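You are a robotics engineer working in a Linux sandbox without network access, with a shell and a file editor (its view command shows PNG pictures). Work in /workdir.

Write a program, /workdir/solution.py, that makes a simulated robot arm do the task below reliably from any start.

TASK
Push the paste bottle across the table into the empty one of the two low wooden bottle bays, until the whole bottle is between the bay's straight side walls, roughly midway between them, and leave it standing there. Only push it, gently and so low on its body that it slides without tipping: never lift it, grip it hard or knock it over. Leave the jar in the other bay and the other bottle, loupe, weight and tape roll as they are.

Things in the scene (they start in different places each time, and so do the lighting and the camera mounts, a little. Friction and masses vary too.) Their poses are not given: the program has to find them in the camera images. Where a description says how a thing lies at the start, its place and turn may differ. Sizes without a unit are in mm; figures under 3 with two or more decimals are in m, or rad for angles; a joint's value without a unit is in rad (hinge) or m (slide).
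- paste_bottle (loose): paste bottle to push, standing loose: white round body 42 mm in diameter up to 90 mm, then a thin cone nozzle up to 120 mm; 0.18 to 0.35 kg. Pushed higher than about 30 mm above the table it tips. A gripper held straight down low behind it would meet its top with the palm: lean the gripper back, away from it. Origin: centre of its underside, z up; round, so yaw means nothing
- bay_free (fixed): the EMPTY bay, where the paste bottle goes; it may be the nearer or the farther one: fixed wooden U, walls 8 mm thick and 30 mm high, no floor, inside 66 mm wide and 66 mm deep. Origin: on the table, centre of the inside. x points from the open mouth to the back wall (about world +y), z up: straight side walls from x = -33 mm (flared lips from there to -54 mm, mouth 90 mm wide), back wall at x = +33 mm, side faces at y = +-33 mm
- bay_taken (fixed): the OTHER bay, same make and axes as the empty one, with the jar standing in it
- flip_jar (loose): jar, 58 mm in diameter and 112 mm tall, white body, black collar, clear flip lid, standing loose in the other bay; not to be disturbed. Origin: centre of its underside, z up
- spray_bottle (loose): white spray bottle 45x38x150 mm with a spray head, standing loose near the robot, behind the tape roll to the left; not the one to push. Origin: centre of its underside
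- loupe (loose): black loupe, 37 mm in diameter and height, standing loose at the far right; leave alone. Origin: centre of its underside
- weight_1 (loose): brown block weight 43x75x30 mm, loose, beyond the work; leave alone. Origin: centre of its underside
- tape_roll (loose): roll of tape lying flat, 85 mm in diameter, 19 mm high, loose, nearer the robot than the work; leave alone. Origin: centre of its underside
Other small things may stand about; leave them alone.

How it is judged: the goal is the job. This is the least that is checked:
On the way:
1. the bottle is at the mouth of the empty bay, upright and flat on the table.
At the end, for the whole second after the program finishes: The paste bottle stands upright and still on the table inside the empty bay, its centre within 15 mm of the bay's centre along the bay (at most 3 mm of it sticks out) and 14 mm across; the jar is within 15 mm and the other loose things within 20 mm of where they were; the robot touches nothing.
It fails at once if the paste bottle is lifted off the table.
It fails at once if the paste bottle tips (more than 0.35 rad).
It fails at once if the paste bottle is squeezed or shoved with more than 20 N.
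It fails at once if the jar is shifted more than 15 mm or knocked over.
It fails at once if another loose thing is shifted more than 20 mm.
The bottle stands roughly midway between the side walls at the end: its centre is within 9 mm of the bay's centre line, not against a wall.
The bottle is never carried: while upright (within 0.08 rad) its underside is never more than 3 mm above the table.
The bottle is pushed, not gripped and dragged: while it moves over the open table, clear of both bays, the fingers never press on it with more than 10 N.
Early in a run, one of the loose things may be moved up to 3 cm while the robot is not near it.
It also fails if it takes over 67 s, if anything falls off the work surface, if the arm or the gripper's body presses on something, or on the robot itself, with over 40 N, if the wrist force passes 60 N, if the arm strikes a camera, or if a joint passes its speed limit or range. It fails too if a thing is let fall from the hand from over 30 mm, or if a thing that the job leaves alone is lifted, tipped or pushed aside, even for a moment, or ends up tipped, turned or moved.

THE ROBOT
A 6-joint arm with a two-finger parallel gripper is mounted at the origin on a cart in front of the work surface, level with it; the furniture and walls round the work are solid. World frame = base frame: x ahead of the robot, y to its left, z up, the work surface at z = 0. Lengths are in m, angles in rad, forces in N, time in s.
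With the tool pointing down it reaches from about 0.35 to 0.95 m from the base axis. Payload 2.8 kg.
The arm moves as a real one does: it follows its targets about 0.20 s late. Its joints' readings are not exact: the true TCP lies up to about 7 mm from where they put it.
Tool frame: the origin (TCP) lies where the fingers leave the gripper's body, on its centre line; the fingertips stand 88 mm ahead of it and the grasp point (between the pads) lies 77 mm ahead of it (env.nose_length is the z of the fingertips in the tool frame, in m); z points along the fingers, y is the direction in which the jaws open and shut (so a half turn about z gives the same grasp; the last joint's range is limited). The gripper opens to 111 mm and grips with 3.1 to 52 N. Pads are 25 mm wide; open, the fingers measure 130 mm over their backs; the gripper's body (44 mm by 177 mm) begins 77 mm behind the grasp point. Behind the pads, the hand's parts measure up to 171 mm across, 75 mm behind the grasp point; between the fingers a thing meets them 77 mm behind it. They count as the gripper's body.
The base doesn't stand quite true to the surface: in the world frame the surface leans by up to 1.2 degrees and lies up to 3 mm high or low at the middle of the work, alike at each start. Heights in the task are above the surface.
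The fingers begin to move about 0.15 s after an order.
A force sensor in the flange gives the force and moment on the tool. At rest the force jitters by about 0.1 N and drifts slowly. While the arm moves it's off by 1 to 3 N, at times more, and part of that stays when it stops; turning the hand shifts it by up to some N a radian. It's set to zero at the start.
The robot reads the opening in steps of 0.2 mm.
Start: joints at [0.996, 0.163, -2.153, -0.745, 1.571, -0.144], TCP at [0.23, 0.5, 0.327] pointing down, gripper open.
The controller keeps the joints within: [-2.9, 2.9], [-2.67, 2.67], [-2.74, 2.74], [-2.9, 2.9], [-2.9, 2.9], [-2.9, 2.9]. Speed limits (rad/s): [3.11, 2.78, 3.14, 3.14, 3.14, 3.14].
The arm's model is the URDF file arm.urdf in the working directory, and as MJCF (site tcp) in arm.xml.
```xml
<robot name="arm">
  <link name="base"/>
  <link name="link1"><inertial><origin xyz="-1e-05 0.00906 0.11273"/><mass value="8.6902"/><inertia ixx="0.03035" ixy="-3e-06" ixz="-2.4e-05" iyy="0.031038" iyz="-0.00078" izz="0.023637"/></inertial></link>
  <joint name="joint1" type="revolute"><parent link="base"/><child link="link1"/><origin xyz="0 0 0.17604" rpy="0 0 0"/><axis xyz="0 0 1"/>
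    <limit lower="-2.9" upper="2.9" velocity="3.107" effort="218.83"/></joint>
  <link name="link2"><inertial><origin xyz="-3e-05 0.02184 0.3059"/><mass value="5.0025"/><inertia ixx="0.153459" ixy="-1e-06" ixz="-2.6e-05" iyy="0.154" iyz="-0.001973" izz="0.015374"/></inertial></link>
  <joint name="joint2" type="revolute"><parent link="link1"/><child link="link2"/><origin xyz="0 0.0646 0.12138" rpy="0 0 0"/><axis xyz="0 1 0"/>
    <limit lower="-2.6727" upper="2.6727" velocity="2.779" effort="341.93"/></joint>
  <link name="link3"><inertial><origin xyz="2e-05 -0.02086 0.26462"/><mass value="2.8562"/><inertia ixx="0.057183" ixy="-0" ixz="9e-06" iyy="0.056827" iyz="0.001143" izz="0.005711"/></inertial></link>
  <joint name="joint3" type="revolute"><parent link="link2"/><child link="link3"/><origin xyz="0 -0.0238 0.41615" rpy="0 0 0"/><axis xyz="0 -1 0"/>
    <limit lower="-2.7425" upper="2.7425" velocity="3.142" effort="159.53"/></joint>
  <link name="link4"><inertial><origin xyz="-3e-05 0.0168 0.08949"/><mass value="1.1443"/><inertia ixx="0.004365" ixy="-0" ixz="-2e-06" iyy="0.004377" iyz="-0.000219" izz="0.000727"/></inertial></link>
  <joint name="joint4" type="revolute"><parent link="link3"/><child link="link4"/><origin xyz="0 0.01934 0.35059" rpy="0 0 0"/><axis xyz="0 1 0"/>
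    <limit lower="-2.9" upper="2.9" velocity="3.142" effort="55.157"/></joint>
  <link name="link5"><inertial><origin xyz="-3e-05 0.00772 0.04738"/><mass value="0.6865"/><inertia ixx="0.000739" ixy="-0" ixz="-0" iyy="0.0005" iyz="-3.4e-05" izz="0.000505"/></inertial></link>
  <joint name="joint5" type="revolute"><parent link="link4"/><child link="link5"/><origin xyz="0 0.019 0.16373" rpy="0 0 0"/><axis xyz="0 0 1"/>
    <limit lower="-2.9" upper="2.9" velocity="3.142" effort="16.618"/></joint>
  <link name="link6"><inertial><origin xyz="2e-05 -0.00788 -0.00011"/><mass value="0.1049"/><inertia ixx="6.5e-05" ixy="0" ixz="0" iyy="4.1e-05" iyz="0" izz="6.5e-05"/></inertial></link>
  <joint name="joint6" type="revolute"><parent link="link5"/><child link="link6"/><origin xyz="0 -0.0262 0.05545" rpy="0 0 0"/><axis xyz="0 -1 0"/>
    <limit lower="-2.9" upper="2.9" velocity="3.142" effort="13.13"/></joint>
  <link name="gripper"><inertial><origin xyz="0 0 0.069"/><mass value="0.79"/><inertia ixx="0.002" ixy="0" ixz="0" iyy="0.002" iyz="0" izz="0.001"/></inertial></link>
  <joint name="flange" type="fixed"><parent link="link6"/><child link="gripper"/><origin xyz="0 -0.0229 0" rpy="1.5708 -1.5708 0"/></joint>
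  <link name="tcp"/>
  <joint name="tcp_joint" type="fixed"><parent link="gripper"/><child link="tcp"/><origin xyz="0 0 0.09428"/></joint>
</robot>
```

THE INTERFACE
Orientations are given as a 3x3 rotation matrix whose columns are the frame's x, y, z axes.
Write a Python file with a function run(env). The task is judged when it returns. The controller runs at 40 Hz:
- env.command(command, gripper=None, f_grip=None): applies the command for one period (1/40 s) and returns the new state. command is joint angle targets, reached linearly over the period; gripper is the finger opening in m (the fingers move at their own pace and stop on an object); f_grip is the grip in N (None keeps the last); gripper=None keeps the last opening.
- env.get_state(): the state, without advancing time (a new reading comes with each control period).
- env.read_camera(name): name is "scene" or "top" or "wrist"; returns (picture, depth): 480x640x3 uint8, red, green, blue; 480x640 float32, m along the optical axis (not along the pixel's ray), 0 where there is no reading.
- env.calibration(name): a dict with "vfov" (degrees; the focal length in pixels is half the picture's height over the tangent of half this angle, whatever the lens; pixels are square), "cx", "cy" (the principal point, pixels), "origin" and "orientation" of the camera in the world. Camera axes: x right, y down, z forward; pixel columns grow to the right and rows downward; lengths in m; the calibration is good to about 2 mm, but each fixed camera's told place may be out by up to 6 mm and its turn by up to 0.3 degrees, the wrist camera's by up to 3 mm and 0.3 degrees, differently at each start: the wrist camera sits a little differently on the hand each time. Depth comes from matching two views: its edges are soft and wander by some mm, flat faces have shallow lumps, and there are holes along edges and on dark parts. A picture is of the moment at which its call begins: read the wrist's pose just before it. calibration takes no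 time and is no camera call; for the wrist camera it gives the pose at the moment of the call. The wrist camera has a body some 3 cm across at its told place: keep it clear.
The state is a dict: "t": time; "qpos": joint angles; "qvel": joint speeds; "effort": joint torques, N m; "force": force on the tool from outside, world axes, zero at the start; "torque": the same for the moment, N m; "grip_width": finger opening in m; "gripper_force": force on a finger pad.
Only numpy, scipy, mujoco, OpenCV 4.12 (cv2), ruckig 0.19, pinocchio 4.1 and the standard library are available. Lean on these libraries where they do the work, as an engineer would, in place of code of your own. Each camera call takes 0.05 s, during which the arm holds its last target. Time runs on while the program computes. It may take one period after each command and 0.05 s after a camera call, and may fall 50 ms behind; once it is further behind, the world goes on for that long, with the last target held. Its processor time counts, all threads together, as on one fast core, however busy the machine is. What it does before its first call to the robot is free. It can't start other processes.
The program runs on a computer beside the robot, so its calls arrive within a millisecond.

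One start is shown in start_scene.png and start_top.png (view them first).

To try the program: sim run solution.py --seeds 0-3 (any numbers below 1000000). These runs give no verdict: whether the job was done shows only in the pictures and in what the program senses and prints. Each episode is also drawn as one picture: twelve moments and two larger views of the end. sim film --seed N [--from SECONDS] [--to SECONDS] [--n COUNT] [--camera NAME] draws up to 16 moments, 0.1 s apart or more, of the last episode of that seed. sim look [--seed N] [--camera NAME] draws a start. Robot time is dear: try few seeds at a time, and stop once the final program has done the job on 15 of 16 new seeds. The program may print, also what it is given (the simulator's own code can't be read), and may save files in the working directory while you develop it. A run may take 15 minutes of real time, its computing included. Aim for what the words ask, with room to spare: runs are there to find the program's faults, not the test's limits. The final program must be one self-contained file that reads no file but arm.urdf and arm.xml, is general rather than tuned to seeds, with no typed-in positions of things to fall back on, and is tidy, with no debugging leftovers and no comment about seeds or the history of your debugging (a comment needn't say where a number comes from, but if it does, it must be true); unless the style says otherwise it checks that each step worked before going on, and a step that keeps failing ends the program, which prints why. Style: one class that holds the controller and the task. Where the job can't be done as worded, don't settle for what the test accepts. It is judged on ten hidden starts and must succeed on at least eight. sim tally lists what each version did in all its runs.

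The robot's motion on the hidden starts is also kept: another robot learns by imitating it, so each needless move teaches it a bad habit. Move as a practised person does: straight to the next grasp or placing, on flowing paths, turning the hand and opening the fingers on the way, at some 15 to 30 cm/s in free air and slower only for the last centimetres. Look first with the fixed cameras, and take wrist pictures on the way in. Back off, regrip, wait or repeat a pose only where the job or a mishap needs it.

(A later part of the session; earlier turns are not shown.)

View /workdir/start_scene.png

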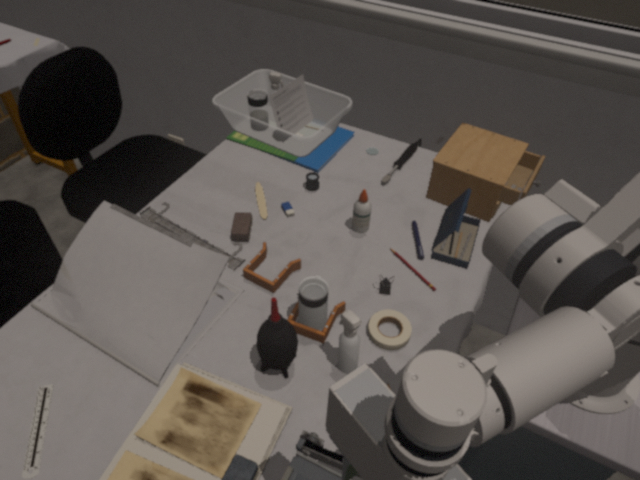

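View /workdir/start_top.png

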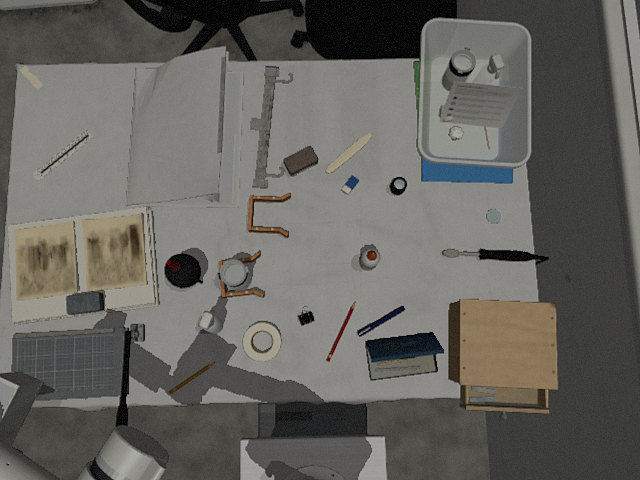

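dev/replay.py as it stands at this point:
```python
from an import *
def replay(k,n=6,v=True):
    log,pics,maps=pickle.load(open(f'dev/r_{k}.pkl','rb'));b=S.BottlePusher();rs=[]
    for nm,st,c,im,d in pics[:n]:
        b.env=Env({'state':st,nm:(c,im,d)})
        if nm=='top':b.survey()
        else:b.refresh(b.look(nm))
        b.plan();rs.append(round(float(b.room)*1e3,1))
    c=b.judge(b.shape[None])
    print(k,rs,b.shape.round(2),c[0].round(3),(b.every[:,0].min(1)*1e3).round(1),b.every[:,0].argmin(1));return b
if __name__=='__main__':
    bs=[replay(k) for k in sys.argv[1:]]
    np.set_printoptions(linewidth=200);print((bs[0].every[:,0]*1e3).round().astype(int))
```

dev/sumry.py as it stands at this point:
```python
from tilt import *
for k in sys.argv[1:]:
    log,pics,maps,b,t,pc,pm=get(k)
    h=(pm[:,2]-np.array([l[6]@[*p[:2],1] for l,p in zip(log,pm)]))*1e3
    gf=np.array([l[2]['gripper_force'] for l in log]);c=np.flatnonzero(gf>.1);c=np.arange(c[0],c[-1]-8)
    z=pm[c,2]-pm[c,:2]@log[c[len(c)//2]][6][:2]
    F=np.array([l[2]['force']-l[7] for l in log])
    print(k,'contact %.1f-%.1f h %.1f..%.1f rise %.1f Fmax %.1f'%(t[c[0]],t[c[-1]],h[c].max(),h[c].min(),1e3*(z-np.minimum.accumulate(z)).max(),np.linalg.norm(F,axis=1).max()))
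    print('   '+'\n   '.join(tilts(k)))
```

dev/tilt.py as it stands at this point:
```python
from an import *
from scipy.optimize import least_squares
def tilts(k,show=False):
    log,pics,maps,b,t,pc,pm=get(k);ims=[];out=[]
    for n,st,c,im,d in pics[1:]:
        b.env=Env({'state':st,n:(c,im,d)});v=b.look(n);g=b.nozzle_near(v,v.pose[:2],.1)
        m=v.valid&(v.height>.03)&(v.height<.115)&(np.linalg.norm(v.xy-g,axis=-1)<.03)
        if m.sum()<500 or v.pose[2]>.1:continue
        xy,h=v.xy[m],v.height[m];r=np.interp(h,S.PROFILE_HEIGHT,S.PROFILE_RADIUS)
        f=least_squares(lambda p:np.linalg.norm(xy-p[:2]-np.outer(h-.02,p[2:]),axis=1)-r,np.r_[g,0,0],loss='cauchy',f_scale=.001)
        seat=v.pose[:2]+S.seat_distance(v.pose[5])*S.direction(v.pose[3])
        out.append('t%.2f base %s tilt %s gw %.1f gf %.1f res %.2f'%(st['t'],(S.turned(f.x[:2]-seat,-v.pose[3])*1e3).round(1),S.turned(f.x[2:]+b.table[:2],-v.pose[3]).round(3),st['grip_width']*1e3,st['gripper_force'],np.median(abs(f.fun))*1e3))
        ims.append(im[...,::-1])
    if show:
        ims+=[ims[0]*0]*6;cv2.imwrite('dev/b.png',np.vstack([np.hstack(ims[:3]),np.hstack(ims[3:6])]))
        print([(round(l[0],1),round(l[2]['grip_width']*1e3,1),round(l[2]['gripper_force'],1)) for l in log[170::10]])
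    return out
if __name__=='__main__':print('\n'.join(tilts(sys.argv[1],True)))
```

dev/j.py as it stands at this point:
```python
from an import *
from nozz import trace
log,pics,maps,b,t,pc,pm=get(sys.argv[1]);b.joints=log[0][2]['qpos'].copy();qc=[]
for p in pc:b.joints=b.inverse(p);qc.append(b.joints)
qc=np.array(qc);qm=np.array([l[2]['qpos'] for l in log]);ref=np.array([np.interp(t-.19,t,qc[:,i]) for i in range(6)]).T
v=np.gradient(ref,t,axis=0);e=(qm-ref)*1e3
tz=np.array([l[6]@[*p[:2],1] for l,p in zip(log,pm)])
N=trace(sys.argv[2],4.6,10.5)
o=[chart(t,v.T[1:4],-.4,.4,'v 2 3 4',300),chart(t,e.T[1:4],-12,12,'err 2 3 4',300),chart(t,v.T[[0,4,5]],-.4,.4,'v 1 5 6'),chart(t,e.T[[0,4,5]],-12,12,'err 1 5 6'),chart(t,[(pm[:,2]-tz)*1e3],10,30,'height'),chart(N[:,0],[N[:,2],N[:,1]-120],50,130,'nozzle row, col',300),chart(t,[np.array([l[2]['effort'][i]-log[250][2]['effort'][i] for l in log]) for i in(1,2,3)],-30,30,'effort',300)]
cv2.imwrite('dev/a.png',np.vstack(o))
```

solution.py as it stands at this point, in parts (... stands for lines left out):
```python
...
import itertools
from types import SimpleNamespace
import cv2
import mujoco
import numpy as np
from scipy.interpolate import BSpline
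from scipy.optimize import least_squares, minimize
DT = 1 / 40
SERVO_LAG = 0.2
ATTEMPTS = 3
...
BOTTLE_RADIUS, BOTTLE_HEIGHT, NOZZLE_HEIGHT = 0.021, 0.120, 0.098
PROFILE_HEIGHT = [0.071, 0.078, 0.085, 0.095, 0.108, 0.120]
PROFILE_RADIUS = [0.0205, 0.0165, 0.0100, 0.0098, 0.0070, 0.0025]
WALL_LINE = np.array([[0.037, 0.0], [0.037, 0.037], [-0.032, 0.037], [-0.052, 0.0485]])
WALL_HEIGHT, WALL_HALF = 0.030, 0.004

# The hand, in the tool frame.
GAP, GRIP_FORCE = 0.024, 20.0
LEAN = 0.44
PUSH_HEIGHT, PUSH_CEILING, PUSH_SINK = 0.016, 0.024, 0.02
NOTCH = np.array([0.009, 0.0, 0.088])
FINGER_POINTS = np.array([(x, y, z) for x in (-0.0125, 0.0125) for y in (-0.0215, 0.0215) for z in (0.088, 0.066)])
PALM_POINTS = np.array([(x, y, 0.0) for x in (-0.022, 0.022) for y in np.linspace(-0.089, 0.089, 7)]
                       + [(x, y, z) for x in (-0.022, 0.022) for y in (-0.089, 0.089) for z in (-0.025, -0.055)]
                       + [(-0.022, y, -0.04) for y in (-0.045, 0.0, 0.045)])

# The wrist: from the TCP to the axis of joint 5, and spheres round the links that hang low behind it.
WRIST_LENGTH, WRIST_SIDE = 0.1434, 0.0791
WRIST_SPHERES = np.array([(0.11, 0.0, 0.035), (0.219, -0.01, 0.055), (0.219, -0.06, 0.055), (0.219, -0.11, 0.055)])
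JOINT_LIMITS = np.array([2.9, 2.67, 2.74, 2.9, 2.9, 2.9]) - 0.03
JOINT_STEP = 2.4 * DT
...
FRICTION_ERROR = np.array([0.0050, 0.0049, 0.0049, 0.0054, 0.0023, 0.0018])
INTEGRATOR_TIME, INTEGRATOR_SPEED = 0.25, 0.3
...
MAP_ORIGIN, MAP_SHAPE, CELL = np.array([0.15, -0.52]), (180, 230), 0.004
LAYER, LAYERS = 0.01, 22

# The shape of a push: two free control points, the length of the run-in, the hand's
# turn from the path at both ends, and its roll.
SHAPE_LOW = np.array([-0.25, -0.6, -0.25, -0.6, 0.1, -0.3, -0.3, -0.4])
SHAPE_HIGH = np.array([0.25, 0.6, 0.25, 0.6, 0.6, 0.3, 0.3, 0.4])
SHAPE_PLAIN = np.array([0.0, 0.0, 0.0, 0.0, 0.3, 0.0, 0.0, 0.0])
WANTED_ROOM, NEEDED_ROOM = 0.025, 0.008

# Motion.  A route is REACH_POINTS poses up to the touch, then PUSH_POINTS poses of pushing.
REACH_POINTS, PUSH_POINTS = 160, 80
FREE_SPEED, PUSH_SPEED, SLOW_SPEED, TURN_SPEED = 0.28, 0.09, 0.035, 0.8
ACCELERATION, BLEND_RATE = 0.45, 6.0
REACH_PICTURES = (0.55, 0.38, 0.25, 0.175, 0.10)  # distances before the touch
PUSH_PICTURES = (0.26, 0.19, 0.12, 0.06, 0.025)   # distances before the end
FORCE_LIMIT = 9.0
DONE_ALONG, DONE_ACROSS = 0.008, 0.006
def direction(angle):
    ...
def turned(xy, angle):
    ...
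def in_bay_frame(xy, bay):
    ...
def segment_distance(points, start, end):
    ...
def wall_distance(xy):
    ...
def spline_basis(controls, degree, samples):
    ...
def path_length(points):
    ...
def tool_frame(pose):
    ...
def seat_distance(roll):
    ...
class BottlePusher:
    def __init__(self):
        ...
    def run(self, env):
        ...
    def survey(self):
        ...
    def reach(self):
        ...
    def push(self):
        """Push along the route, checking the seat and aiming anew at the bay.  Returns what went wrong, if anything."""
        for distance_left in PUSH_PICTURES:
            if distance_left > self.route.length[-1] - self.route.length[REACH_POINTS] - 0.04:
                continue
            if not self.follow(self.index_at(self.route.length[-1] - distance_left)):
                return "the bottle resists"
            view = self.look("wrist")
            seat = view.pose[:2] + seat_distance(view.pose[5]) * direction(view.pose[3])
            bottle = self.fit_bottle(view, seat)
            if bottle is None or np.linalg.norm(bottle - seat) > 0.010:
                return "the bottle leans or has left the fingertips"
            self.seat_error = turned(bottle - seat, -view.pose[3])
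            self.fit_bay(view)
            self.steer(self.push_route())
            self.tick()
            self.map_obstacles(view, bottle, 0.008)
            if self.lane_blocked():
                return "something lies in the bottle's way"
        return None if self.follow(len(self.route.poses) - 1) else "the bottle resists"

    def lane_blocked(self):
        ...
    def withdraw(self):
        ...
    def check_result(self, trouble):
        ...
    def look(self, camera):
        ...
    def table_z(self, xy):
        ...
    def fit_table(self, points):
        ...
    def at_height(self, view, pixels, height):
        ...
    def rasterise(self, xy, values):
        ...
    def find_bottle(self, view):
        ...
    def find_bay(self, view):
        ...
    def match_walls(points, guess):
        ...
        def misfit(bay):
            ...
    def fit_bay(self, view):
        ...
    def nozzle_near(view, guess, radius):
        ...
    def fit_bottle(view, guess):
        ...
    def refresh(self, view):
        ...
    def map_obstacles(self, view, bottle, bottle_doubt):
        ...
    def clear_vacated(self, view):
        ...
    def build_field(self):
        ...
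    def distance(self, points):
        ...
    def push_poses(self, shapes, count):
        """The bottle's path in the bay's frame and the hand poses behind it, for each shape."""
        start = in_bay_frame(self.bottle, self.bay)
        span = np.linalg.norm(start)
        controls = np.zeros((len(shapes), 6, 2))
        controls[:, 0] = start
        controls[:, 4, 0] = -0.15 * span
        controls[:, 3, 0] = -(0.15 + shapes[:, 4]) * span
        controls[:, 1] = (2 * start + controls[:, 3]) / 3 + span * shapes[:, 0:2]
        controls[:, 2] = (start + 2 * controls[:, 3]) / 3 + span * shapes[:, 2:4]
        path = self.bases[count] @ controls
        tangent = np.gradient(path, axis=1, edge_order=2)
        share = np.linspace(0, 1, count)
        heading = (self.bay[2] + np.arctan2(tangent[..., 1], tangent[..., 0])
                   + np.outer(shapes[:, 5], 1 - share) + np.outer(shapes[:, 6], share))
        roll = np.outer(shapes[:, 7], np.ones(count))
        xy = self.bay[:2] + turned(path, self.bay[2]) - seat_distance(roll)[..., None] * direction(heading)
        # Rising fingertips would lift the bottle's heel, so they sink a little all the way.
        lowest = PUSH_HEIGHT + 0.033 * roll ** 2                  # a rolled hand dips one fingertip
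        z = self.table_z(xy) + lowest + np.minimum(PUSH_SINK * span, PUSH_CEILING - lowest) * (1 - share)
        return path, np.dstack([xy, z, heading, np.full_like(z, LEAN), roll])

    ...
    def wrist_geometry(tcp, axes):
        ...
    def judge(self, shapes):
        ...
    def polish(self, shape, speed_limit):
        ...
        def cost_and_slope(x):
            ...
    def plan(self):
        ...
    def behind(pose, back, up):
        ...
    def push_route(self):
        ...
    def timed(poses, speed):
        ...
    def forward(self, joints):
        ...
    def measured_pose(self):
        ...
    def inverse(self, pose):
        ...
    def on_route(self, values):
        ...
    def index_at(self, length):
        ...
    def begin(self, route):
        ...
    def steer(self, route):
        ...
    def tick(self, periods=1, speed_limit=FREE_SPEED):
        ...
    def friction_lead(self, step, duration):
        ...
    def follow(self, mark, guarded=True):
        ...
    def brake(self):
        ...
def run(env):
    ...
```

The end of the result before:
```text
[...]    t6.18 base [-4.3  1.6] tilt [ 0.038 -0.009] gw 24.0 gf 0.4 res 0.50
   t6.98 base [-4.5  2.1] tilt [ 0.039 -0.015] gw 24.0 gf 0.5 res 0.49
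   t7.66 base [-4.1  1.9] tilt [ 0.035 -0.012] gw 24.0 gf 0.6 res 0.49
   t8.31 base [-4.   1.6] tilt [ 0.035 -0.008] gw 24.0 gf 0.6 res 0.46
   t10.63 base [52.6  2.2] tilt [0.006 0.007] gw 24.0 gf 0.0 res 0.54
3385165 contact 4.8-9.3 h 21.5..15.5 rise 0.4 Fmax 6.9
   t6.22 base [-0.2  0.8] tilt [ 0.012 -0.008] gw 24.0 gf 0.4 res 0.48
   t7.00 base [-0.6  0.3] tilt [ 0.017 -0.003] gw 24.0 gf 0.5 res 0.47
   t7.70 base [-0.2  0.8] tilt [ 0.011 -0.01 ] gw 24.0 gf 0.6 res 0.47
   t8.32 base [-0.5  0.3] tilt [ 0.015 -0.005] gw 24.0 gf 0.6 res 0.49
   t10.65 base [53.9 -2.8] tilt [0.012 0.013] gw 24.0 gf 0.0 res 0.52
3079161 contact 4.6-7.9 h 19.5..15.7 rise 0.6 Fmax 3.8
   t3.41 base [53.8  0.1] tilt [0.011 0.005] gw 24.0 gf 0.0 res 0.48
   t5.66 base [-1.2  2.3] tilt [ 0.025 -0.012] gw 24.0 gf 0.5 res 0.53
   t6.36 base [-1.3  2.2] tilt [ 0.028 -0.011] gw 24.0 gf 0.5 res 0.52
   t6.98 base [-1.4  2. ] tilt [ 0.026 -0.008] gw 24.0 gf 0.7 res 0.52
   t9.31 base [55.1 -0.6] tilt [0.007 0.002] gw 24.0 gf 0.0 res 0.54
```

```bash
cd /workdir; python - <<'E'
s=open('solution.py').read()
def rep(a,b):
    global s
    assert s.count(a)==1,a
    s=s.replace(a,b)
rep("GAP, GRIP_FORCE = 0.024, 20.0","GAP, GRIP_FORCE = 0.018, 20.0")
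rep("PUSH_HEIGHT, PUSH_CEILING, PUSH_SINK = 0.016, 0.024, 0.02\n","")
rep("FINGER_POINTS = np.array([(x, y, z) for x in (-0.0125, 0.0125) for y in (-0.0215, 0.0215) for z in (0.088, 0.066)])",
"FINGER_X, FINGER_Y = 0.0125, GAP / 2 + 0.0095\nFINGER_POINTS = np.array([(x, y, z) for x in (-FINGER_X, FINGER_X) for y in (-FINGER_Y, FINGER_Y) for z in (0.088, 0.066)])")
rep("WANTED_ROOM, NEEDED_ROOM = 0.025, 0.008\n","WANTED_ROOM, NEEDED_ROOM = 0.025, 0.008\nTABLE_ROOM, HIGHEST_TOUCH, SINK_SLOPE = 0.006, 0.025, 0.02\n")
rep('''        # Rising fingertips would lift the bottle's heel, so they sink a little all the way.
        lowest = PUSH_HEIGHT + 0.033 * roll ** 2                  # a rolled hand dips one fingertip
        z = self.table_z(xy) + lowest + np.minimum(PUSH_SINK * span, PUSH_CEILING - lowest) * (1 - share)
        return path, np.dstack([xy, z, heading, np.full_like(z, LEAN), roll])''','''
        # Rolling dips one fingertip and raises the other; a rolled hand leans less so that both stay low.
        lean, cant = LEAN - 0.75 * roll ** 2, np.abs(np.sin(roll))
        lowest = TABLE_ROOM + (NOTCH[0] + FINGER_X) * np.sin(lean) * np.cos(roll) + FINGER_Y * cant
        # Rising fingertips would lift the bottle's heel, so they sink a little all the way.
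        sink = np.minimum(SINK_SLOPE * span, HIGHEST_TOUCH - lowest - cant * GAP / 2)
        return path, np.dstack([xy, self.table_z(xy) + lowest + sink * (1 - share), heading, lean, roll])''')
rep("self.seat_error = turned(bottle - seat, -view.pose[3])","self.seat_error = turned(bottle - seat, -view.pose[3]).clip(-0.004, 0.004)")
open('solution.py','w').write(s)
E
python dev/replay.py 3366041 3376459 3385165 3079161 3362960 | head -5
python - <<'E'
import pickle,numpy as np
for k in (3366041,3376459,3385165,3079161):
    log=pickle.load(open(f'/workdir/dev/r_{k}.pkl','rb'))[0];L=np.zeros(3);o=[]
    for l in log:L+=.4*(l[2]['force']-l[7]-L);o.append(np.linalg.norm(L))
    print(k,np.round([max(o[i:i+30]) for i in range(0,len(o),30)],1))
E
sim run dev/dbg.py --seeds 13;python dev/sumry.py 3366041
```

```text
3366041 [8.4, 6.8, 6.4, 6.4, 6.6, 6.6] [-0.05 -0.02  0.14 -0.14  0.26  0.16  0.06  0.36] [0.383] [ 17.6  35.    8.4  11.6   6.6 178.7] [16  5 20 20 21  0]
3376459 [10.3, 10.1, 10.0, 9.8, 9.8, 9.8] [-0.02 -0.09  0.04 -0.28  0.16  0.09  0.05  0.02] [0.322] [ 12.8  35.   20.3   9.8  11.9 138.3] [10  5 12 18 20 14]
3385165 [7.5, 7.9, 8.1, 7.7, 7.5, 7.7] [ 0.06 -0.01 -0.2   0.    0.13 -0.3  -0.   -0.11] [0.351] [17.  35.   7.7  9.7 11.8 30. ] [10  2  2 18 22  7]
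3079161 [7.7, 7.7, 7.7, 7.7, 7.6, 7.7] [ 0.    0.05 -0.02 -0.11  0.33 -0.29  0.13 -0.03] [0.229] [27.3 35.  18.5  7.7 10.3 12.8] [10  2  1 17 19  0]
3362960 [12.0, 12.0, 12.0, 12.0, 11.1, 11.1] [ 0.03 -0.04  0.05 -0.03  0.2  -0.21 -0.05 -0.1 ] [0.343] [ 42.5  35.   18.9  11.8  11.1 138.3] [ 8  0  4 20 22  0]
3366041 [1.4 1.9 2.8 2.5 2.6 2.7 3.3 4.1 5.3 4.9 3.7 4.2 2.9 1.6]
3376459 [1.4 1.8 2.  2.1 2.3 2.3 2.9 3.2 2.3 2.2 2.1 2.4 3.  0.9]
3385165 [1.6 2.7 2.8 4.7 5.8 4.2 4.2 4.1 3.3 2.4 3.2 2.7 1.6 0.6]
3079161 [1.4 1.8 2.3 2.4 2.  1.8 2.6 2.2 3.  3.3 2.1 0.8]
seed 13: ran (12.12 s, 0.05 s of it while the program computed)
  peaks (forces smoothed over 0.04 s; joint_speed as a share of its limit): {'wrist_N': 1.69, 'joint_speed': 0.26}
  printed:
    Done: the bottle stands -6.0 mm along and +3.5 mm across the bay
    ID 3366041
    t0.00 top i0 pose [ 0.233  0.508  0.238  1.14  -0.002  0.   ] tz 1.7 room 8.4 [-0.05 -0.06  0.38] b [594.9 -80. ] bay [ 625.2  201.1 1495.7]
    t1.80 wrist i16 pose [0.4   0.236 0.23  1.174 0.112 0.128] tz -6.7 bay - seat [0. 0.] bottle None room 6.7 [0.09 0.08 0.32]
    t2.45 wrist i31 pose [0.493 0.08  0.216 1.259 0.229 0.228] tz -4.6 bay [ 618.5  198.9 1500.8] seat [0. 0.] bottle None room 6.4 [0.13 0.04 0.38]
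    t2.92 wrist i54 pose [ 0.549 -0.037  0.192  1.357  0.305  0.286] tz -3.0 bay - seat [0. 0.] bottle [ 585.7 -109.8] room 7.0 [0.11 0.02 0.39]
    t3.20 wrist i76 pose [ 0.57  -0.109  0.171  1.395  0.32   0.337] tz -2.2 bay - seat [0. 0.] bottle [ 586.3 -109.7] room 7.1 [0.11 0.02 0.38]
    t3.55 wrist i101 pose [ 0.574 -0.174  0.108  1.418  0.329  0.377] tz -1.5 bay - seat [0. 0.] bottle [ 586.5 -110. ] room 7.0 [0.11 0.02 0.39]
    t5.65 wrist i173 pose [ 0.594 -0.091  0.02   1.415  0.328  0.384] tz -2.3 bottle [603.6 -69.4] bay - seat [ 3.1 -4. ]
    t6.42 wrist i187 pose [ 0.607 -0.025  0.018  1.478  0.328  0.385] tz -3.0 bottle [614.9  -3.7] bay - seat [ 3. -4.]
    t7.20 wrist i203 pose [0.617 0.043 0.017 1.604 0.329 0.385] tz -3.8 bottle [622.6  66.7] bay - seat [ 3.8 -4. ]
    t7.90 wrist i221 pose [0.618 0.105 0.016 1.671 0.328 0.383] tz -4.4 bottle [622.9 129.9] bay [ 623.2  198.8 1495.5] seat [ 4. -4.]
    t8.53 wrist i232 pose [0.616 0.144 0.014 1.582 0.328 0.386] tz -4.8 bottle [621.8 166.7] bay [ 622.8  198.9 1498.4] seat [ 3.6 -4. ]
    t10.78 wrist i39 pose [0.643 0.129 0.084 1.515 0.329 0.386] tz -4.3 bottle [618.9 193.3] bay [ 622.7  199.1 1517.4] seat [ 3.6 -4. ] bottle [618.9 193.3]
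seed 13 drawn, picture: /workdir/pics/film_32_13.png
1 run
3366041 contact 4.8-9.4 h 22.8..19.3 rise 1.9 Fmax 5.3
   t5.58 base [-2.8 -2.1] tilt [ 0.081 -0.058] gw 17.9 gf 0.4 res 0.47
   t6.35 base [-2.5 -2.8] tilt [ 0.072 -0.046] gw 17.9 gf 0.5 res 0.47
   t7.12 base [-3.4 -2.1] tilt [ 0.099 -0.07 ] gw 17.9 gf 0.6 res 0.48
   t7.83 base [-4.2 -1.1] tilt [ 0.131 -0.102] gw 17.9 gf 0.4 res 0.51
   t8.45 base [-2.6 -2. ] tilt [ 0.084 -0.066] gw 17.9 gf 0.7 res 0.49
   t10.78 base [41.7 27.6] tilt [0.019 0.   ] gw 17.9 gf 0.0 res 0.54
```

```bash
cd /workdir; sed -i 's/N=trace(sys.argv\[2\],4.6,10.5)/N=trace(sys.argv[2],4.4,10.5)/; s/N\[:,1\]-120\],50,130/N[:,1]-N[20,1]+70],50,130/' dev/j.py; python dev/j.py 3366041 13; python dev/tilt.py 3366041 >/dev/null
```

View /workdir/dev/a.png

View /workdir/dev/b.png

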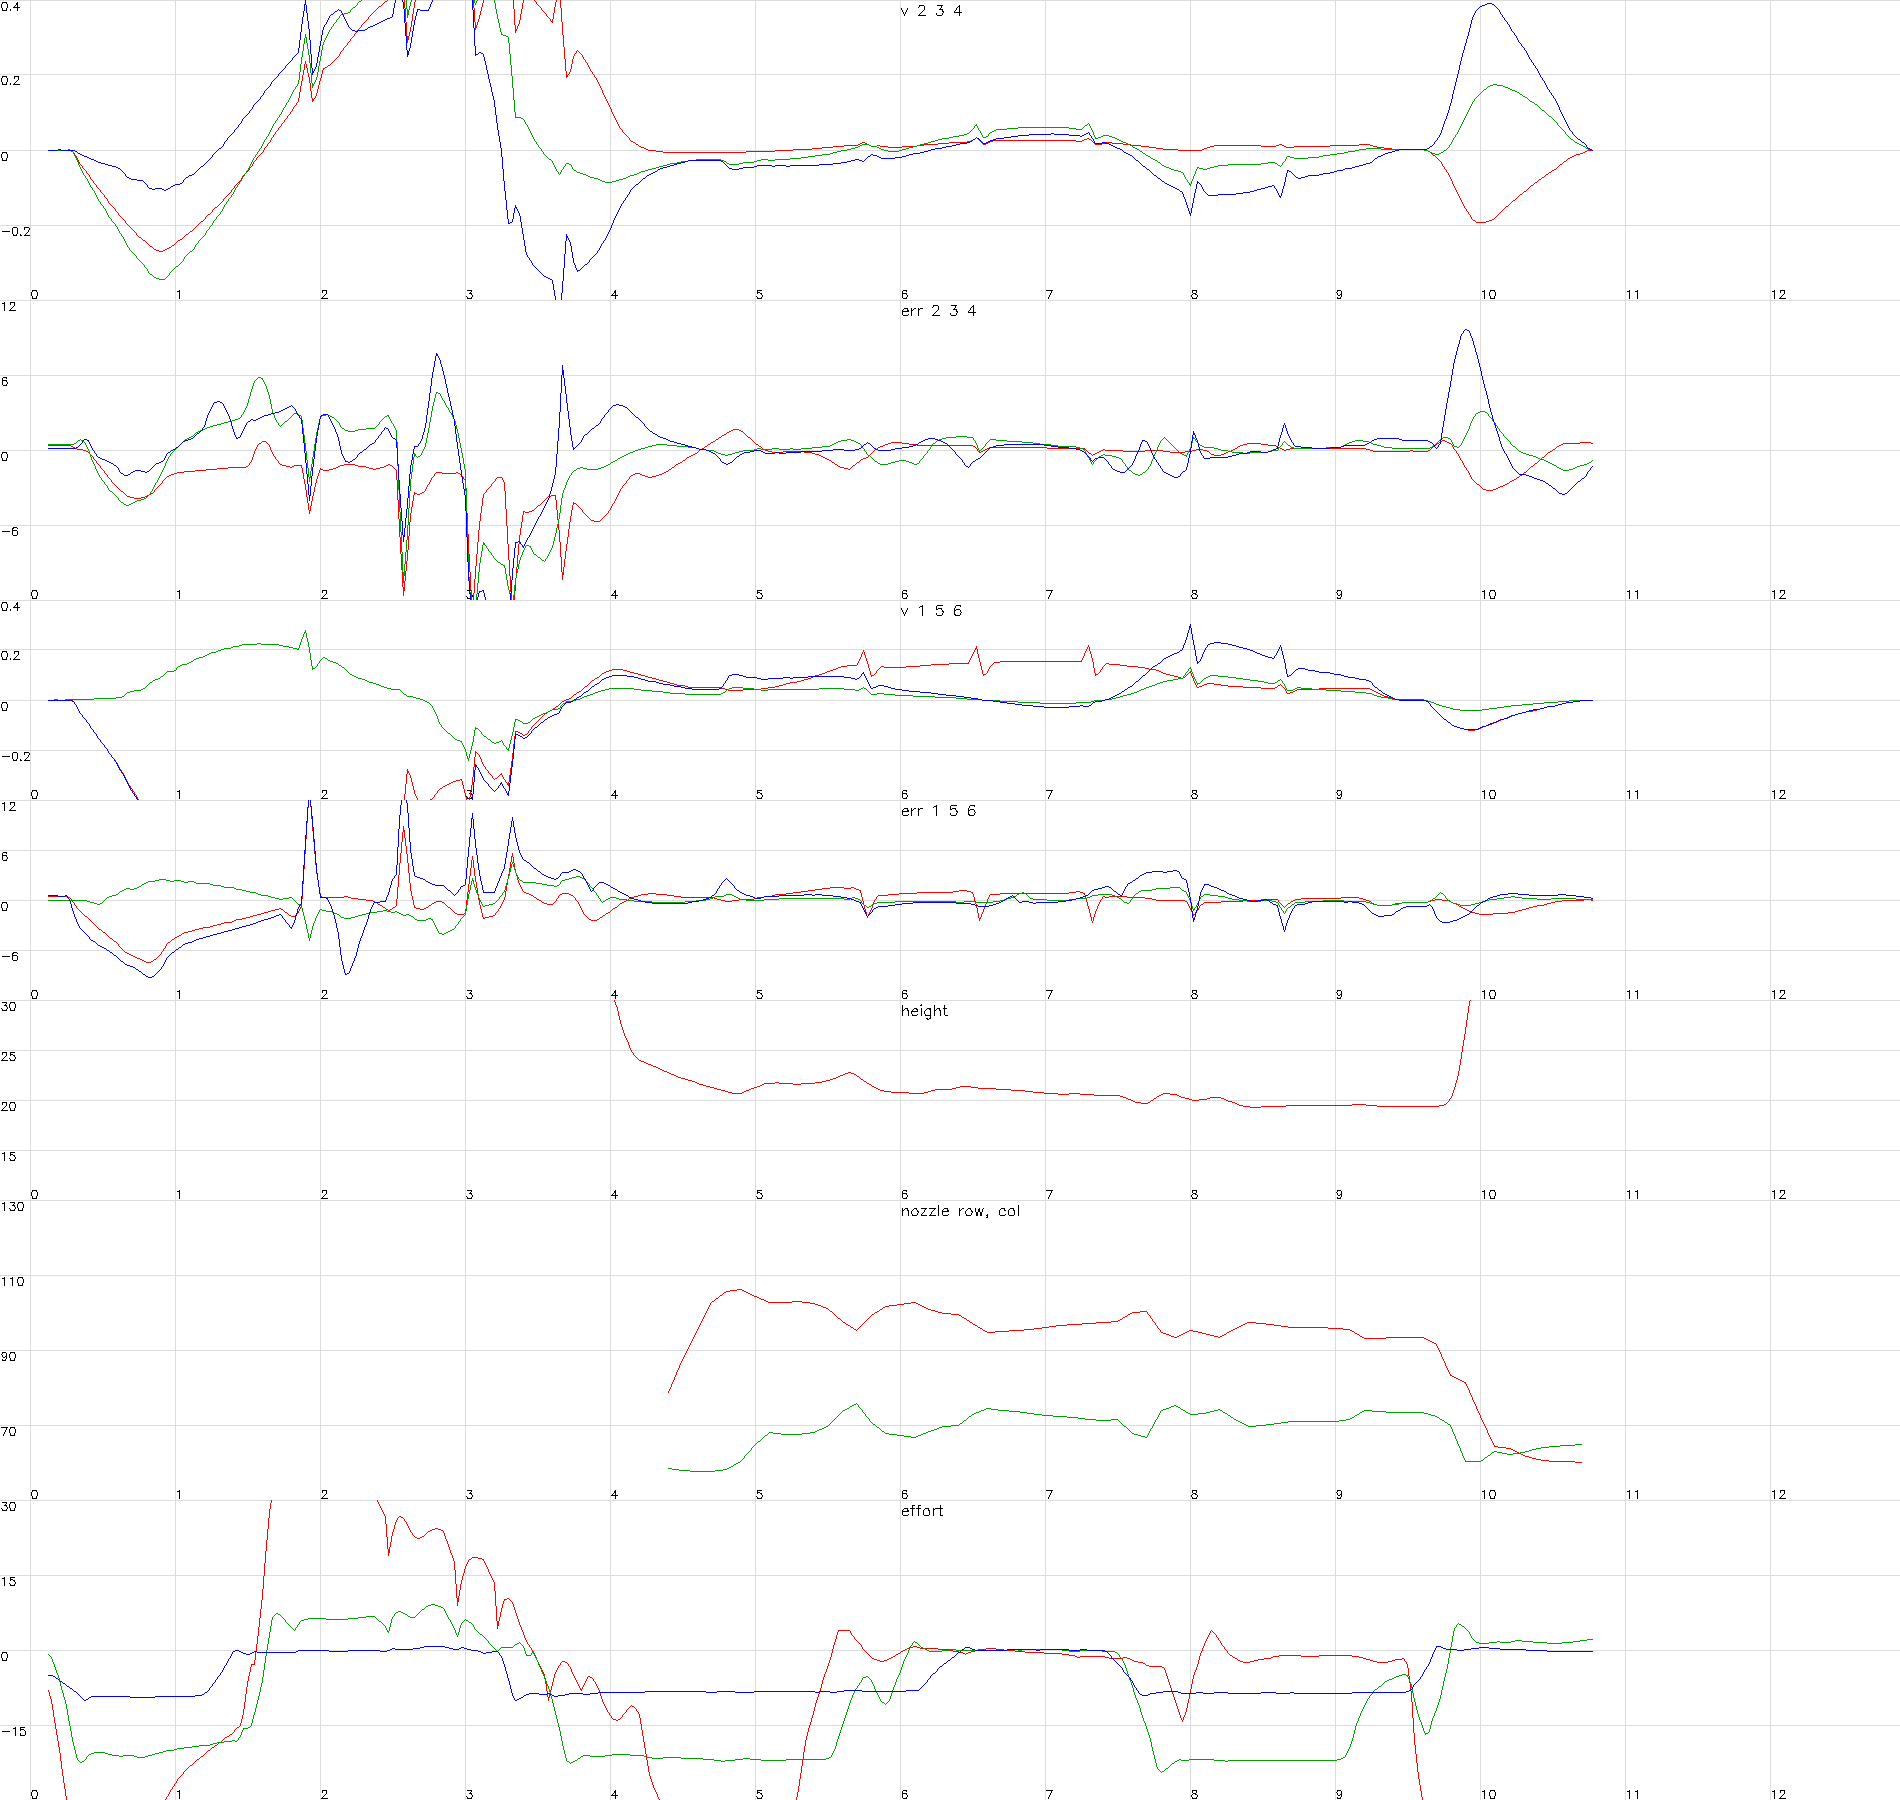

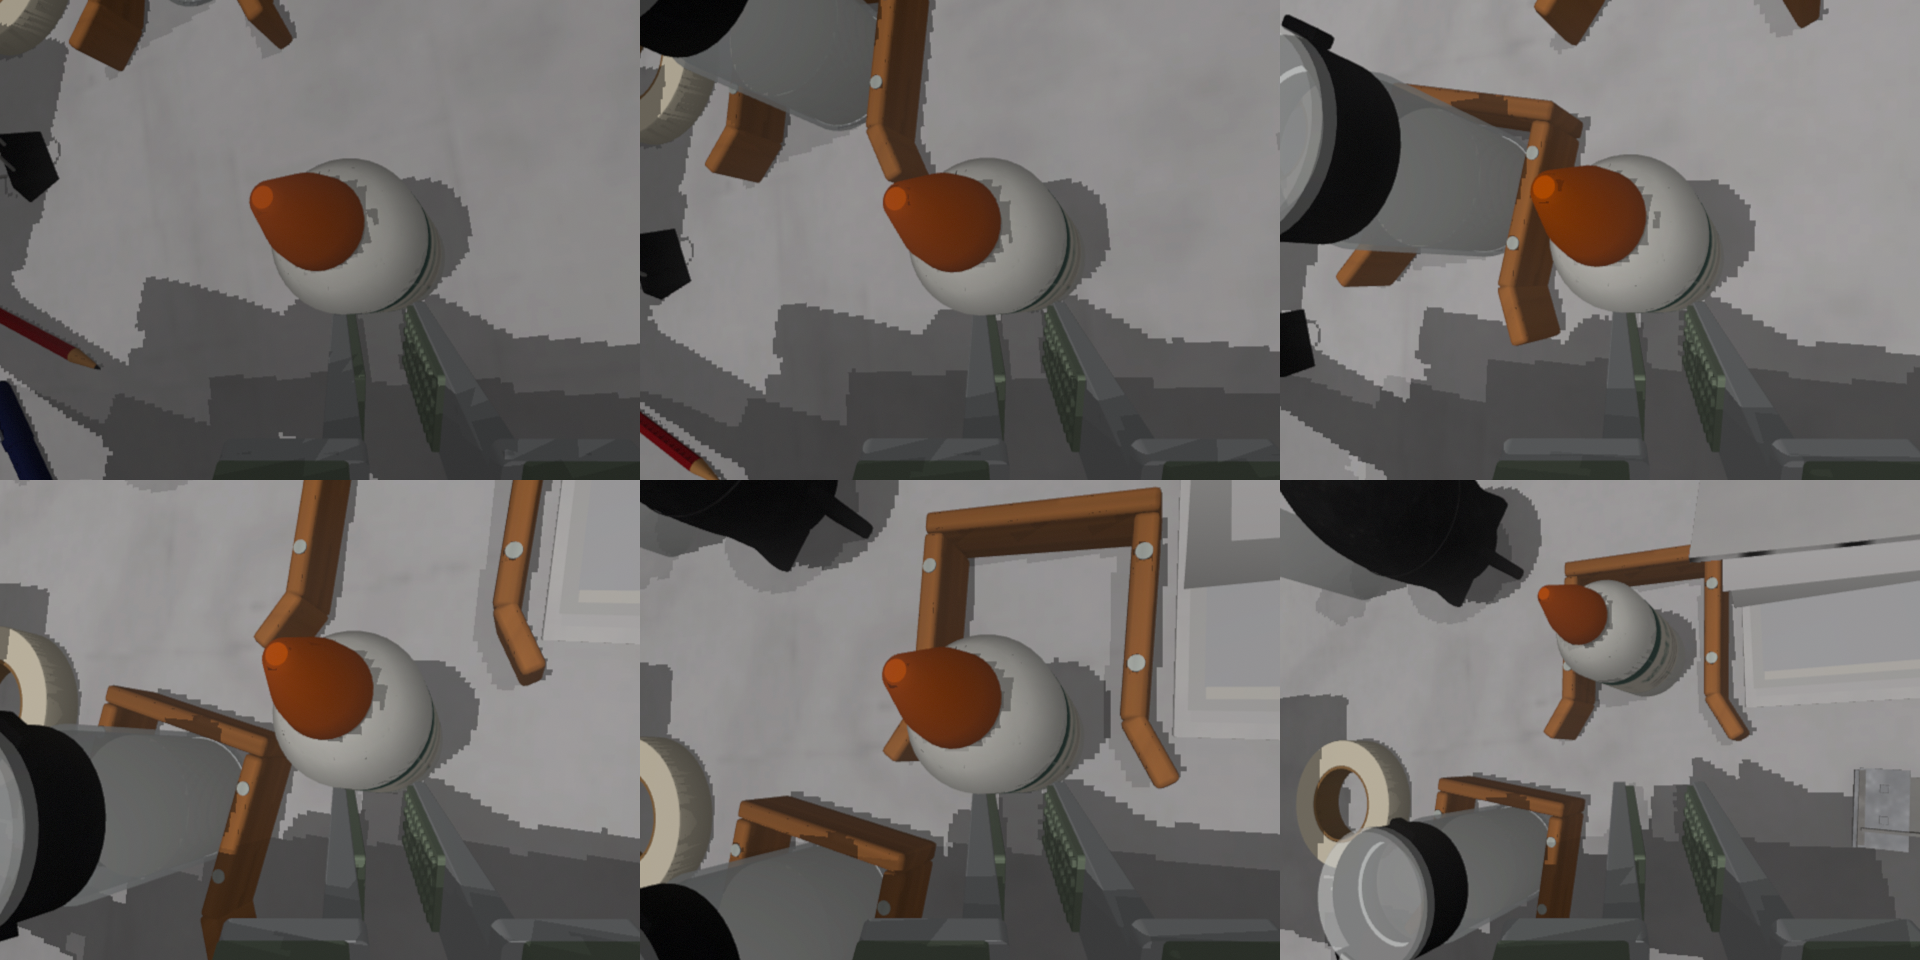

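```bash
cd /workdir; cat > dev/touch.py <<'E'
import sys,pickle,numpy as np
sys.path.insert(0,'/workdir')
import solution as S
def run(env):
    b=S.BottlePusher();b.env,b.state=env,env.get_state();b.joints=np.array(b.state['qpos']);b.pose=b.measured_pose();b.survey()
    xy=b.bay[:2]-.115*S.direction(b.bay[2])
    def go(cs,v):
        P=S.spline_basis(len(cs)+1,min(2,len(cs)),60)@np.array([b.pose]+cs);b.begin(b.timed(P,np.full(60,v)));b.follow(59,False);b.brake()
    out=[];first=True
    for lean,roll in((.44,0),(.30,0),(.33,.38)):
        p=np.r_[xy,b.table_z(xy)+.028,1.57,lean,roll]
        go([p+[0,0,.22,0,0,0],p+[0,0,.15,0,0,0],p] if first else [p],.28);first=False
        st=env.get_state();pic=(env.calibration('wrist'),)+tuple(env.read_camera('wrist'));b.look('wrist')
        P=np.linspace(b.pose,b.pose-[0,0,.03,0,0,0],30);b.begin(b.timed(P,np.full(30,.012)));rec=[]
        while b.index<29:
            b.tick();m=b.measured_pose();rec.append((m[2]-b.table_z(m[:2]),b.state['force'][2]-b.force_zero[2]))
            if rec[-1][1]>4:break
        b.speed=0;b.route=None
        model=.0215*np.sin(lean)*np.cos(roll)+S.FINGER_Y*abs(np.sin(roll))
        print('lean',lean,'roll',roll,'model %.1f'%(model*1e3),[(round(z*1e3,1),round(f,1)) for z,f in np.array(rec[-5:]).tolist()]);out.append((st,pic,rec))
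    go([b.pose+[0,0,.02,0,0,0]],.1)
    pickle.dump(out,open('/workdir/dev/t_%d.pkl'%int(abs(env.calibration('top')['origin'][0])*1e7),'wb'))
E
for s in 3 1 19 9; do sim run dev/touch.py --seeds $s | grep -v drawn; done
```

```text
seed 3: ran (14.87 s, 0.1 s of it while the program computed)
  peaks (forces smoothed over 0.04 s; joint_speed as a share of its limit): {'wrist_N': 57.07, 'joint_speed': 0.49}
  printed:
    lean 0.44 roll 0 model 9.2 [(8.1, -1.1), (7.8, -1.1), (7.5, -0.8), (7.2, 0.1), (7.0, 4.1)]
    lean 0.3 roll 0 model 6.4 [(5.1, 0.2), (4.8, 0.2), (4.5, 0.5), (4.2, 2.0), (4.0, 6.9)]
    lean 0.33 roll 0.38 model 13.3 [(10.7, 1.3), (10.4, 1.3), (10.1, 1.9), (9.8, 3.8), (9.6, 6.3)]
1 run
seed 1: stopped at 9.51 s: the force at the wrist passed 60 N (9.51 s)
  peaks (forces smoothed over 0.04 s; joint_speed as a share of its limit): {'wrist_N': 60.01, 'joint_speed': 0.28}
  printed:
    lean 0.44 roll 0 model 9.2 [(10.5, 0.6), (10.2, 0.3), (9.8, 0.0), (9.6, 0.4), (9.3, 4.5)]
    lean 0.3 roll 0 model 6.4 [(7.4, 1.3), (7.1, 1.2), (6.8, 1.1), (6.5, 1.0), (6.3, 5.9)]
1 run
seed 19: ran (14.32 s, 0.07 s of it while the program computed)
  peaks (forces smoothed over 0.04 s; joint_speed as a share of its limit): {'wrist_N': 52.62, 'joint_speed': 0.48}
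  printed:
    lean 0.44 roll 0 model 9.2 [(11.0, 0.1), (10.7, -0.1), (10.4, 0.0), (10.2, 3.7), (10.0, 8.4)]
    lean 0.3 roll 0 model 6.4 [(8.2, 1.5), (8.0, 1.2), (7.7, 0.9), (7.4, 0.9), (7.1, 5.0)]
    lean 0.33 roll 0.38 model 13.3 [(13.1, 0.7), (12.8, 0.7), (12.5, 1.4), (12.2, 2.4), (12.0, 4.9)]
1 run
seed 9: ran (14.32 s)
  peaks (forces smoothed over 0.04 s; joint_speed as a share of its limit): {'wrist_N': 56.6, 'joint_speed': 0.49}
  printed:
    lean 0.44 roll 0 model 9.2 [(7.8, -0.4), (7.5, -0.6), (7.2, -0.6), (6.9, 1.9), (6.7, 6.5)]
    lean 0.3 roll 0 model 6.4 [(4.8, 0.3), (4.5, 0.4), (4.2, 0.5), (3.9, 3.8), (3.8, 9.5)]
    lean 0.33 roll 0.38 model 13.3 [(11.0, 0.6), (10.7, 0.8), (10.5, 1.5), (10.2, 2.5), (9.9, 5.2)]
1 run
```

```bash
cd /workdir; python - <<'E'
s=open('solution.py').read()
def rep(a,b):
    global s
    assert s.count(a)==1,a
    s=s.replace(a,b)
rep("LEAN = 0.44\n","LEAN = 0.37\n")
rep("TABLE_ROOM, HIGHEST_TOUCH, SINK_SLOPE = 0.006, 0.025, 0.02","TABLE_ROOM, HIGHEST_TOUCH, SINK_SLOPE = 0.005, 0.025, 0.02")
rep("LEAN - 0.75 * roll ** 2","LEAN - 0.3 * roll ** 2")
rep("+ FINGER_Y * cant","+ (GAP / 2 + TIP_THICKNESS) * cant")
rep("FINGER_X, FINGER_Y = 0.0125, GAP / 2 + 0.0095","FINGER_X, FINGER_Y, TIP_THICKNESS = 0.0125, GAP / 2 + 0.0095, 0.006")
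open('solution.py','w').write(s)
E
for s in 13 28 5; do sim run dev/dbg.py --seeds $s; done;python dev/sumry.py 3366041 3079161 3126668
```

```text
seed 13: ran (12.16 s, 0.08 s of it while the program computed)
  peaks (forces smoothed over 0.04 s; joint_speed as a share of its limit): {'wrist_N': 1.59, 'joint_speed': 0.29}
  printed:
    Done: the bottle stands -0.9 mm along and +1.5 mm across the bay
    ID 3366041
    t0.00 top i0 pose [ 0.233  0.508  0.238  1.14  -0.002  0.   ] tz 1.7 room 7.7 [0.13 0.01 0.35] b [594.9 -80. ] bay [ 625.2  201.1 1495.7]
    t1.86 wrist i17 pose [0.404 0.23  0.23  1.251 0.115 0.119] tz -6.7 bay - seat [0. 0.] bottle None room 6.2 [0.1  0.11 0.3 ]
    t2.48 wrist i31 pose [0.493 0.081 0.215 1.334 0.222 0.208] tz -4.5 bay [ 618.6  198.8 1509.6] seat [0. 0.] bottle None room 6.4 [0.1  0.05 0.35]
    t2.96 wrist i54 pose [ 0.549 -0.037  0.192  1.375  0.292  0.266] tz -3.0 bay - seat [0. 0.] bottle None room 6.4 [0.1  0.05 0.35]
    t3.23 wrist i76 pose [ 0.57  -0.107  0.171  1.394  0.314  0.312] tz -2.1 bay - seat [0. 0.] bottle [ 586.  -109.4] room 6.4 [0.1  0.06 0.36]
    t3.58 wrist i101 pose [ 0.575 -0.161  0.109  1.407  0.33   0.346] tz -1.6 bay - seat [0. 0.] bottle [ 586.7 -110. ] room 6.4 [0.1  0.05 0.36]
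    t5.68 wrist i174 pose [ 0.595 -0.091  0.02   1.396  0.332  0.355] tz -2.3 bottle [604.  -69.9] bay - seat [ 2.7 -4. ]
    t6.46 wrist i188 pose [ 0.609 -0.025  0.018  1.485  0.332  0.356] tz -3.0 bottle [614.5  -5.4] bay - seat [ 1.1 -4. ]
    t7.23 wrist i204 pose [0.618 0.045 0.016 1.619 0.332 0.356] tz -3.7 bottle [620.3  64.4] bay - seat [ 0.4 -3.3]
    t7.93 wrist i221 pose [0.618 0.108 0.014 1.705 0.332 0.358] tz -4.3 bottle [618.4 128. ] bay [ 623.2  198.5 1499.6] seat [ 0.6 -3.2]
    t8.56 wrist i232 pose [0.618 0.147 0.013 1.628 0.332 0.357] tz -4.7 bottle [620.6 167.3] bay [ 622.8  199.1 1504. ] seat [ 1.1 -3.7]
    t10.81 wrist i39 pose [0.644 0.133 0.082 1.558 0.332 0.357] tz -4.2 bottle [621.8 198.3] bay [ 623.3  199.1 1501.3] seat [ 1.1 -3.7] bottle [621.8 198.3]
seed 13 drawn, picture: /workdir/pics/film_37_13.png
1 run
seed 28: ran (10.62 s, 0.05 s of it while the program computed)
  peaks (forces smoothed over 0.04 s; joint_speed as a share of its limit): {'wrist_N': 1.66, 'joint_speed': 0.43}
  printed:
    Done: the bottle stands -0.2 mm along and +0.1 mm across the bay
    ID 3079161
    t0.00 top i0 pose [ 0.233  0.508  0.238  1.14  -0.002  0.   ] tz -7.0 room 7.5 [-0.3   0.13 -0.01] b [601.2 -34.3] bay [ 503.5  106.7 1434.8]
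    t1.75 wrist i17 pose [ 0.405  0.256  0.231  1.531  0.12  -0.003] tz -12.4 bay - seat [0. 0.] bottle None room 7.8 [-0.3   0.14 -0.03]
    t2.38 wrist i32 pose [ 0.503  0.113  0.214  1.931  0.234 -0.013] tz -9.7 bay [ 499.3  101.2 1429.5] seat [0. 0.] bottle None room 7.8 [-0.3   0.15 -0.02]
    t2.85 wrist i55 pose [ 0.578  0.005  0.187  2.21   0.312 -0.022] tz -7.7 bay [ 500.1  100.  1441.7] seat [0. 0.] bottle None room 7.7 [-0.3   0.11 -0.04]
    t3.12 wrist i77 pose [ 0.622 -0.053  0.163  2.322  0.343 -0.025] tz -6.6 bay - seat [0. 0.] bottle [597.8 -41.8] room 7.7 [-0.3   0.1  -0.04]
    t3.48 wrist i102 pose [ 0.651 -0.091  0.096  2.379  0.37  -0.033] tz -5.6 bay - seat [0. 0.] bottle [598.6 -41.4] room 7.7 [-0.3   0.1  -0.04]
    t5.75 wrist i189 pose [ 0.564 -0.027  0.01   2.307  0.369 -0.041] tz -5.8 bottle [549.3 -12.2] bay - seat [1.5 1.1]
    t6.42 wrist i214 pose [ 0.52   0.012  0.009  2.005  0.368 -0.041] tz -6.4 bottle [510.4  30.3] bay [ 500.1   99.3 1451.4] seat [1.7 1.3]
    t7.08 wrist i228 pose [ 0.502  0.048  0.007  1.692  0.369 -0.04 ] tz -6.8 bottle [498.1  68.1] bay [ 500.5  100.4 1443.6] seat [1.8 1.7]
    t9.28 wrist i39 pose [ 0.497  0.031  0.08   1.545  0.37  -0.04 ] tz -7.4 bottle [499.9 101.1] bay [ 500.   101.2 1433.3] seat [1.8 1.7] bottle [499.9 101.1]
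seed 28 drawn, picture: /workdir/pics/film_38_28.png
1 run
seed 5: ran (12.01 s, 0.13 s of it while the program computed)
  peaks (forces smoothed over 0.04 s; joint_speed as a share of its limit): {'wrist_N': 1.48, 'joint_speed': 0.33}
  printed:
    Done: the bottle stands +0.0 mm along and +1.1 mm across the bay
    ID 3126668
    t0.00 top i0 pose [ 0.233  0.508  0.238  1.14  -0.002  0.   ] tz -12.3 room 7.6 [ 0.09  0.17 -0.17] b [ 658.7 -162.2] bay [ 633.8  112.4 1503.2]
    t2.33 wrist i20 pose [ 0.471  0.133  0.225  1.512  0.166 -0.075] tz -5.9 bay [ 629.   114.  1505.9] seat [0. 0.] bottle None room 7.4 [ 0.09  0.17 -0.15]
    t2.93 wrist i34 pose [ 0.558 -0.009  0.208  1.713  0.259 -0.117] tz -3.6 bay [ 630.2  113.5 1508.5] seat [0. 0.] bottle None room 7.5 [ 0.09  0.17 -0.15]
    t3.41 wrist i55 pose [ 0.624 -0.122  0.189  1.835  0.32  -0.137] tz -2.1 bay [ 628.   111.8 1565.6] seat [0. 0.] bottle None room 7.5 [ 0.09  0.15 -0.15]
    t3.68 wrist i77 pose [ 0.658 -0.187  0.17   1.884  0.343 -0.147] tz -1.3 bay - seat [0. 0.] bottle [ 658.1 -159.2] room 7.7 [ 0.01  0.14 -0.15]
    t4.03 wrist i102 pose [ 0.678 -0.233  0.106  1.905  0.361 -0.149] tz -1.0 bay - seat [0. 0.] bottle [ 632.8 -147.9] room 11.9 [-0.07  0.08  0.  ]
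    t6.31 wrist i185 pose [ 0.632 -0.111  0.015  1.558  0.37  -0.   ] tz -2.7 bottle [633.7 -89.1] bay - seat [ 2.5 -0.9]
    t7.08 wrist i206 pose [ 6.310e-01 -4.300e-02  1.300e-02  1.613e+00  3.690e-01 -1.000e-03] tz -3.4 bottle [630.8 -21.6] bay - seat [ 2.7 -1. ]
    t7.78 wrist i223 pose [0.629 0.019 0.01  1.628 0.37  0.   ] tz -4.1 bottle [628.4  40.2] bay [ 631.9  112.  1522.6] seat [ 2.6 -1. ]
    t8.43 wrist i232 pose [0.63  0.059 0.009 1.606 0.37  0.   ] tz -4.5 bottle [629.9  81. ] bay [ 632.4  113.4 1509.7] seat [ 2.7 -1. ]
    t10.66 wrist i39 pose [6.330e-01 4.300e-02 8.200e-02 1.589e+00 3.700e-01 1.000e-03] tz -4.0 bottle [631.4 113.4] bay [ 632.5  113.3 1505.2] seat [ 2.7 -1. ] bottle [631.4 113.4]
seed 5 drawn, picture: /workdir/pics/film_39_5.png
1 run
3366041 contact 4.8-9.5 h 22.3..16.8 rise 1.4 Fmax 4.7
   t5.61 base [-3.  -2.1] tilt [ 0.079 -0.055] gw 17.9 gf 0.4 res 0.53
   t6.38 base [-1.4 -3.4] tilt [ 0.027 -0.01 ] gw 17.9 gf 0.6 res 0.51
   t7.16 base [-0.9 -3.9] tilt [0.008 0.009] gw 17.9 gf 0.6 res 0.48
   t7.86 base [-0.7 -3.4] tilt [0.008 0.002] gw 17.9 gf 0.4 res 0.50
   t8.48 base [-1.1 -3.3] tilt [ 0.022 -0.009] gw 17.9 gf 0.6 res 0.46
   t10.81 base [44.  23.6] tilt [ 0.024 -0.004] gw 17.9 gf 0.0 res 0.55
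3079161 contact 4.7-7.9 h 16.9..13.0 rise 1.0 Fmax 3.5
   t3.40 base [52.4 -0.8] tilt [0.009 0.017] gw 17.9 gf 0.0 res 0.51
   t5.67 base [-0.1  3.4] tilt [ 0.018 -0.025] gw 17.9 gf 0.5 res 0.53
   t6.35 base [-0.5  3.1] tilt [ 0.025 -0.022] gw 17.9 gf 0.4 res 0.51
   t7.00 base [-1.2  3.3] tilt [ 0.032 -0.022] gw 17.9 gf 0.6 res 0.52
   t9.28 base [50.4 -1.1] tilt [0.008 0.005] gw 17.9 gf 0.0 res 0.53
3126668 contact 5.2-9.3 h 18.2..12.3 rise 0.1 Fmax 4.2
   t6.23 base [ 0.1 -0.3] tilt [ 0.025 -0.008] gw 17.9 gf 0.5 res 0.46
   t7.01 base [ 0.9 -0.3] tilt [ 0.015 -0.007] gw 17.9 gf 0.4 res 0.47
   t7.71 base [ 0.2 -0.4] tilt [ 0.023 -0.005] gw 17.9 gf 0.5 res 0.46
   t8.36 base [ 0.5 -0.4] tilt [ 0.024 -0.007] gw 17.9 gf 0.5 res 0.44
   t10.66 base [50.8  0.5] tilt [ 0.004 -0.01 ] gw 17.9 gf 0.0 res 0.44
```

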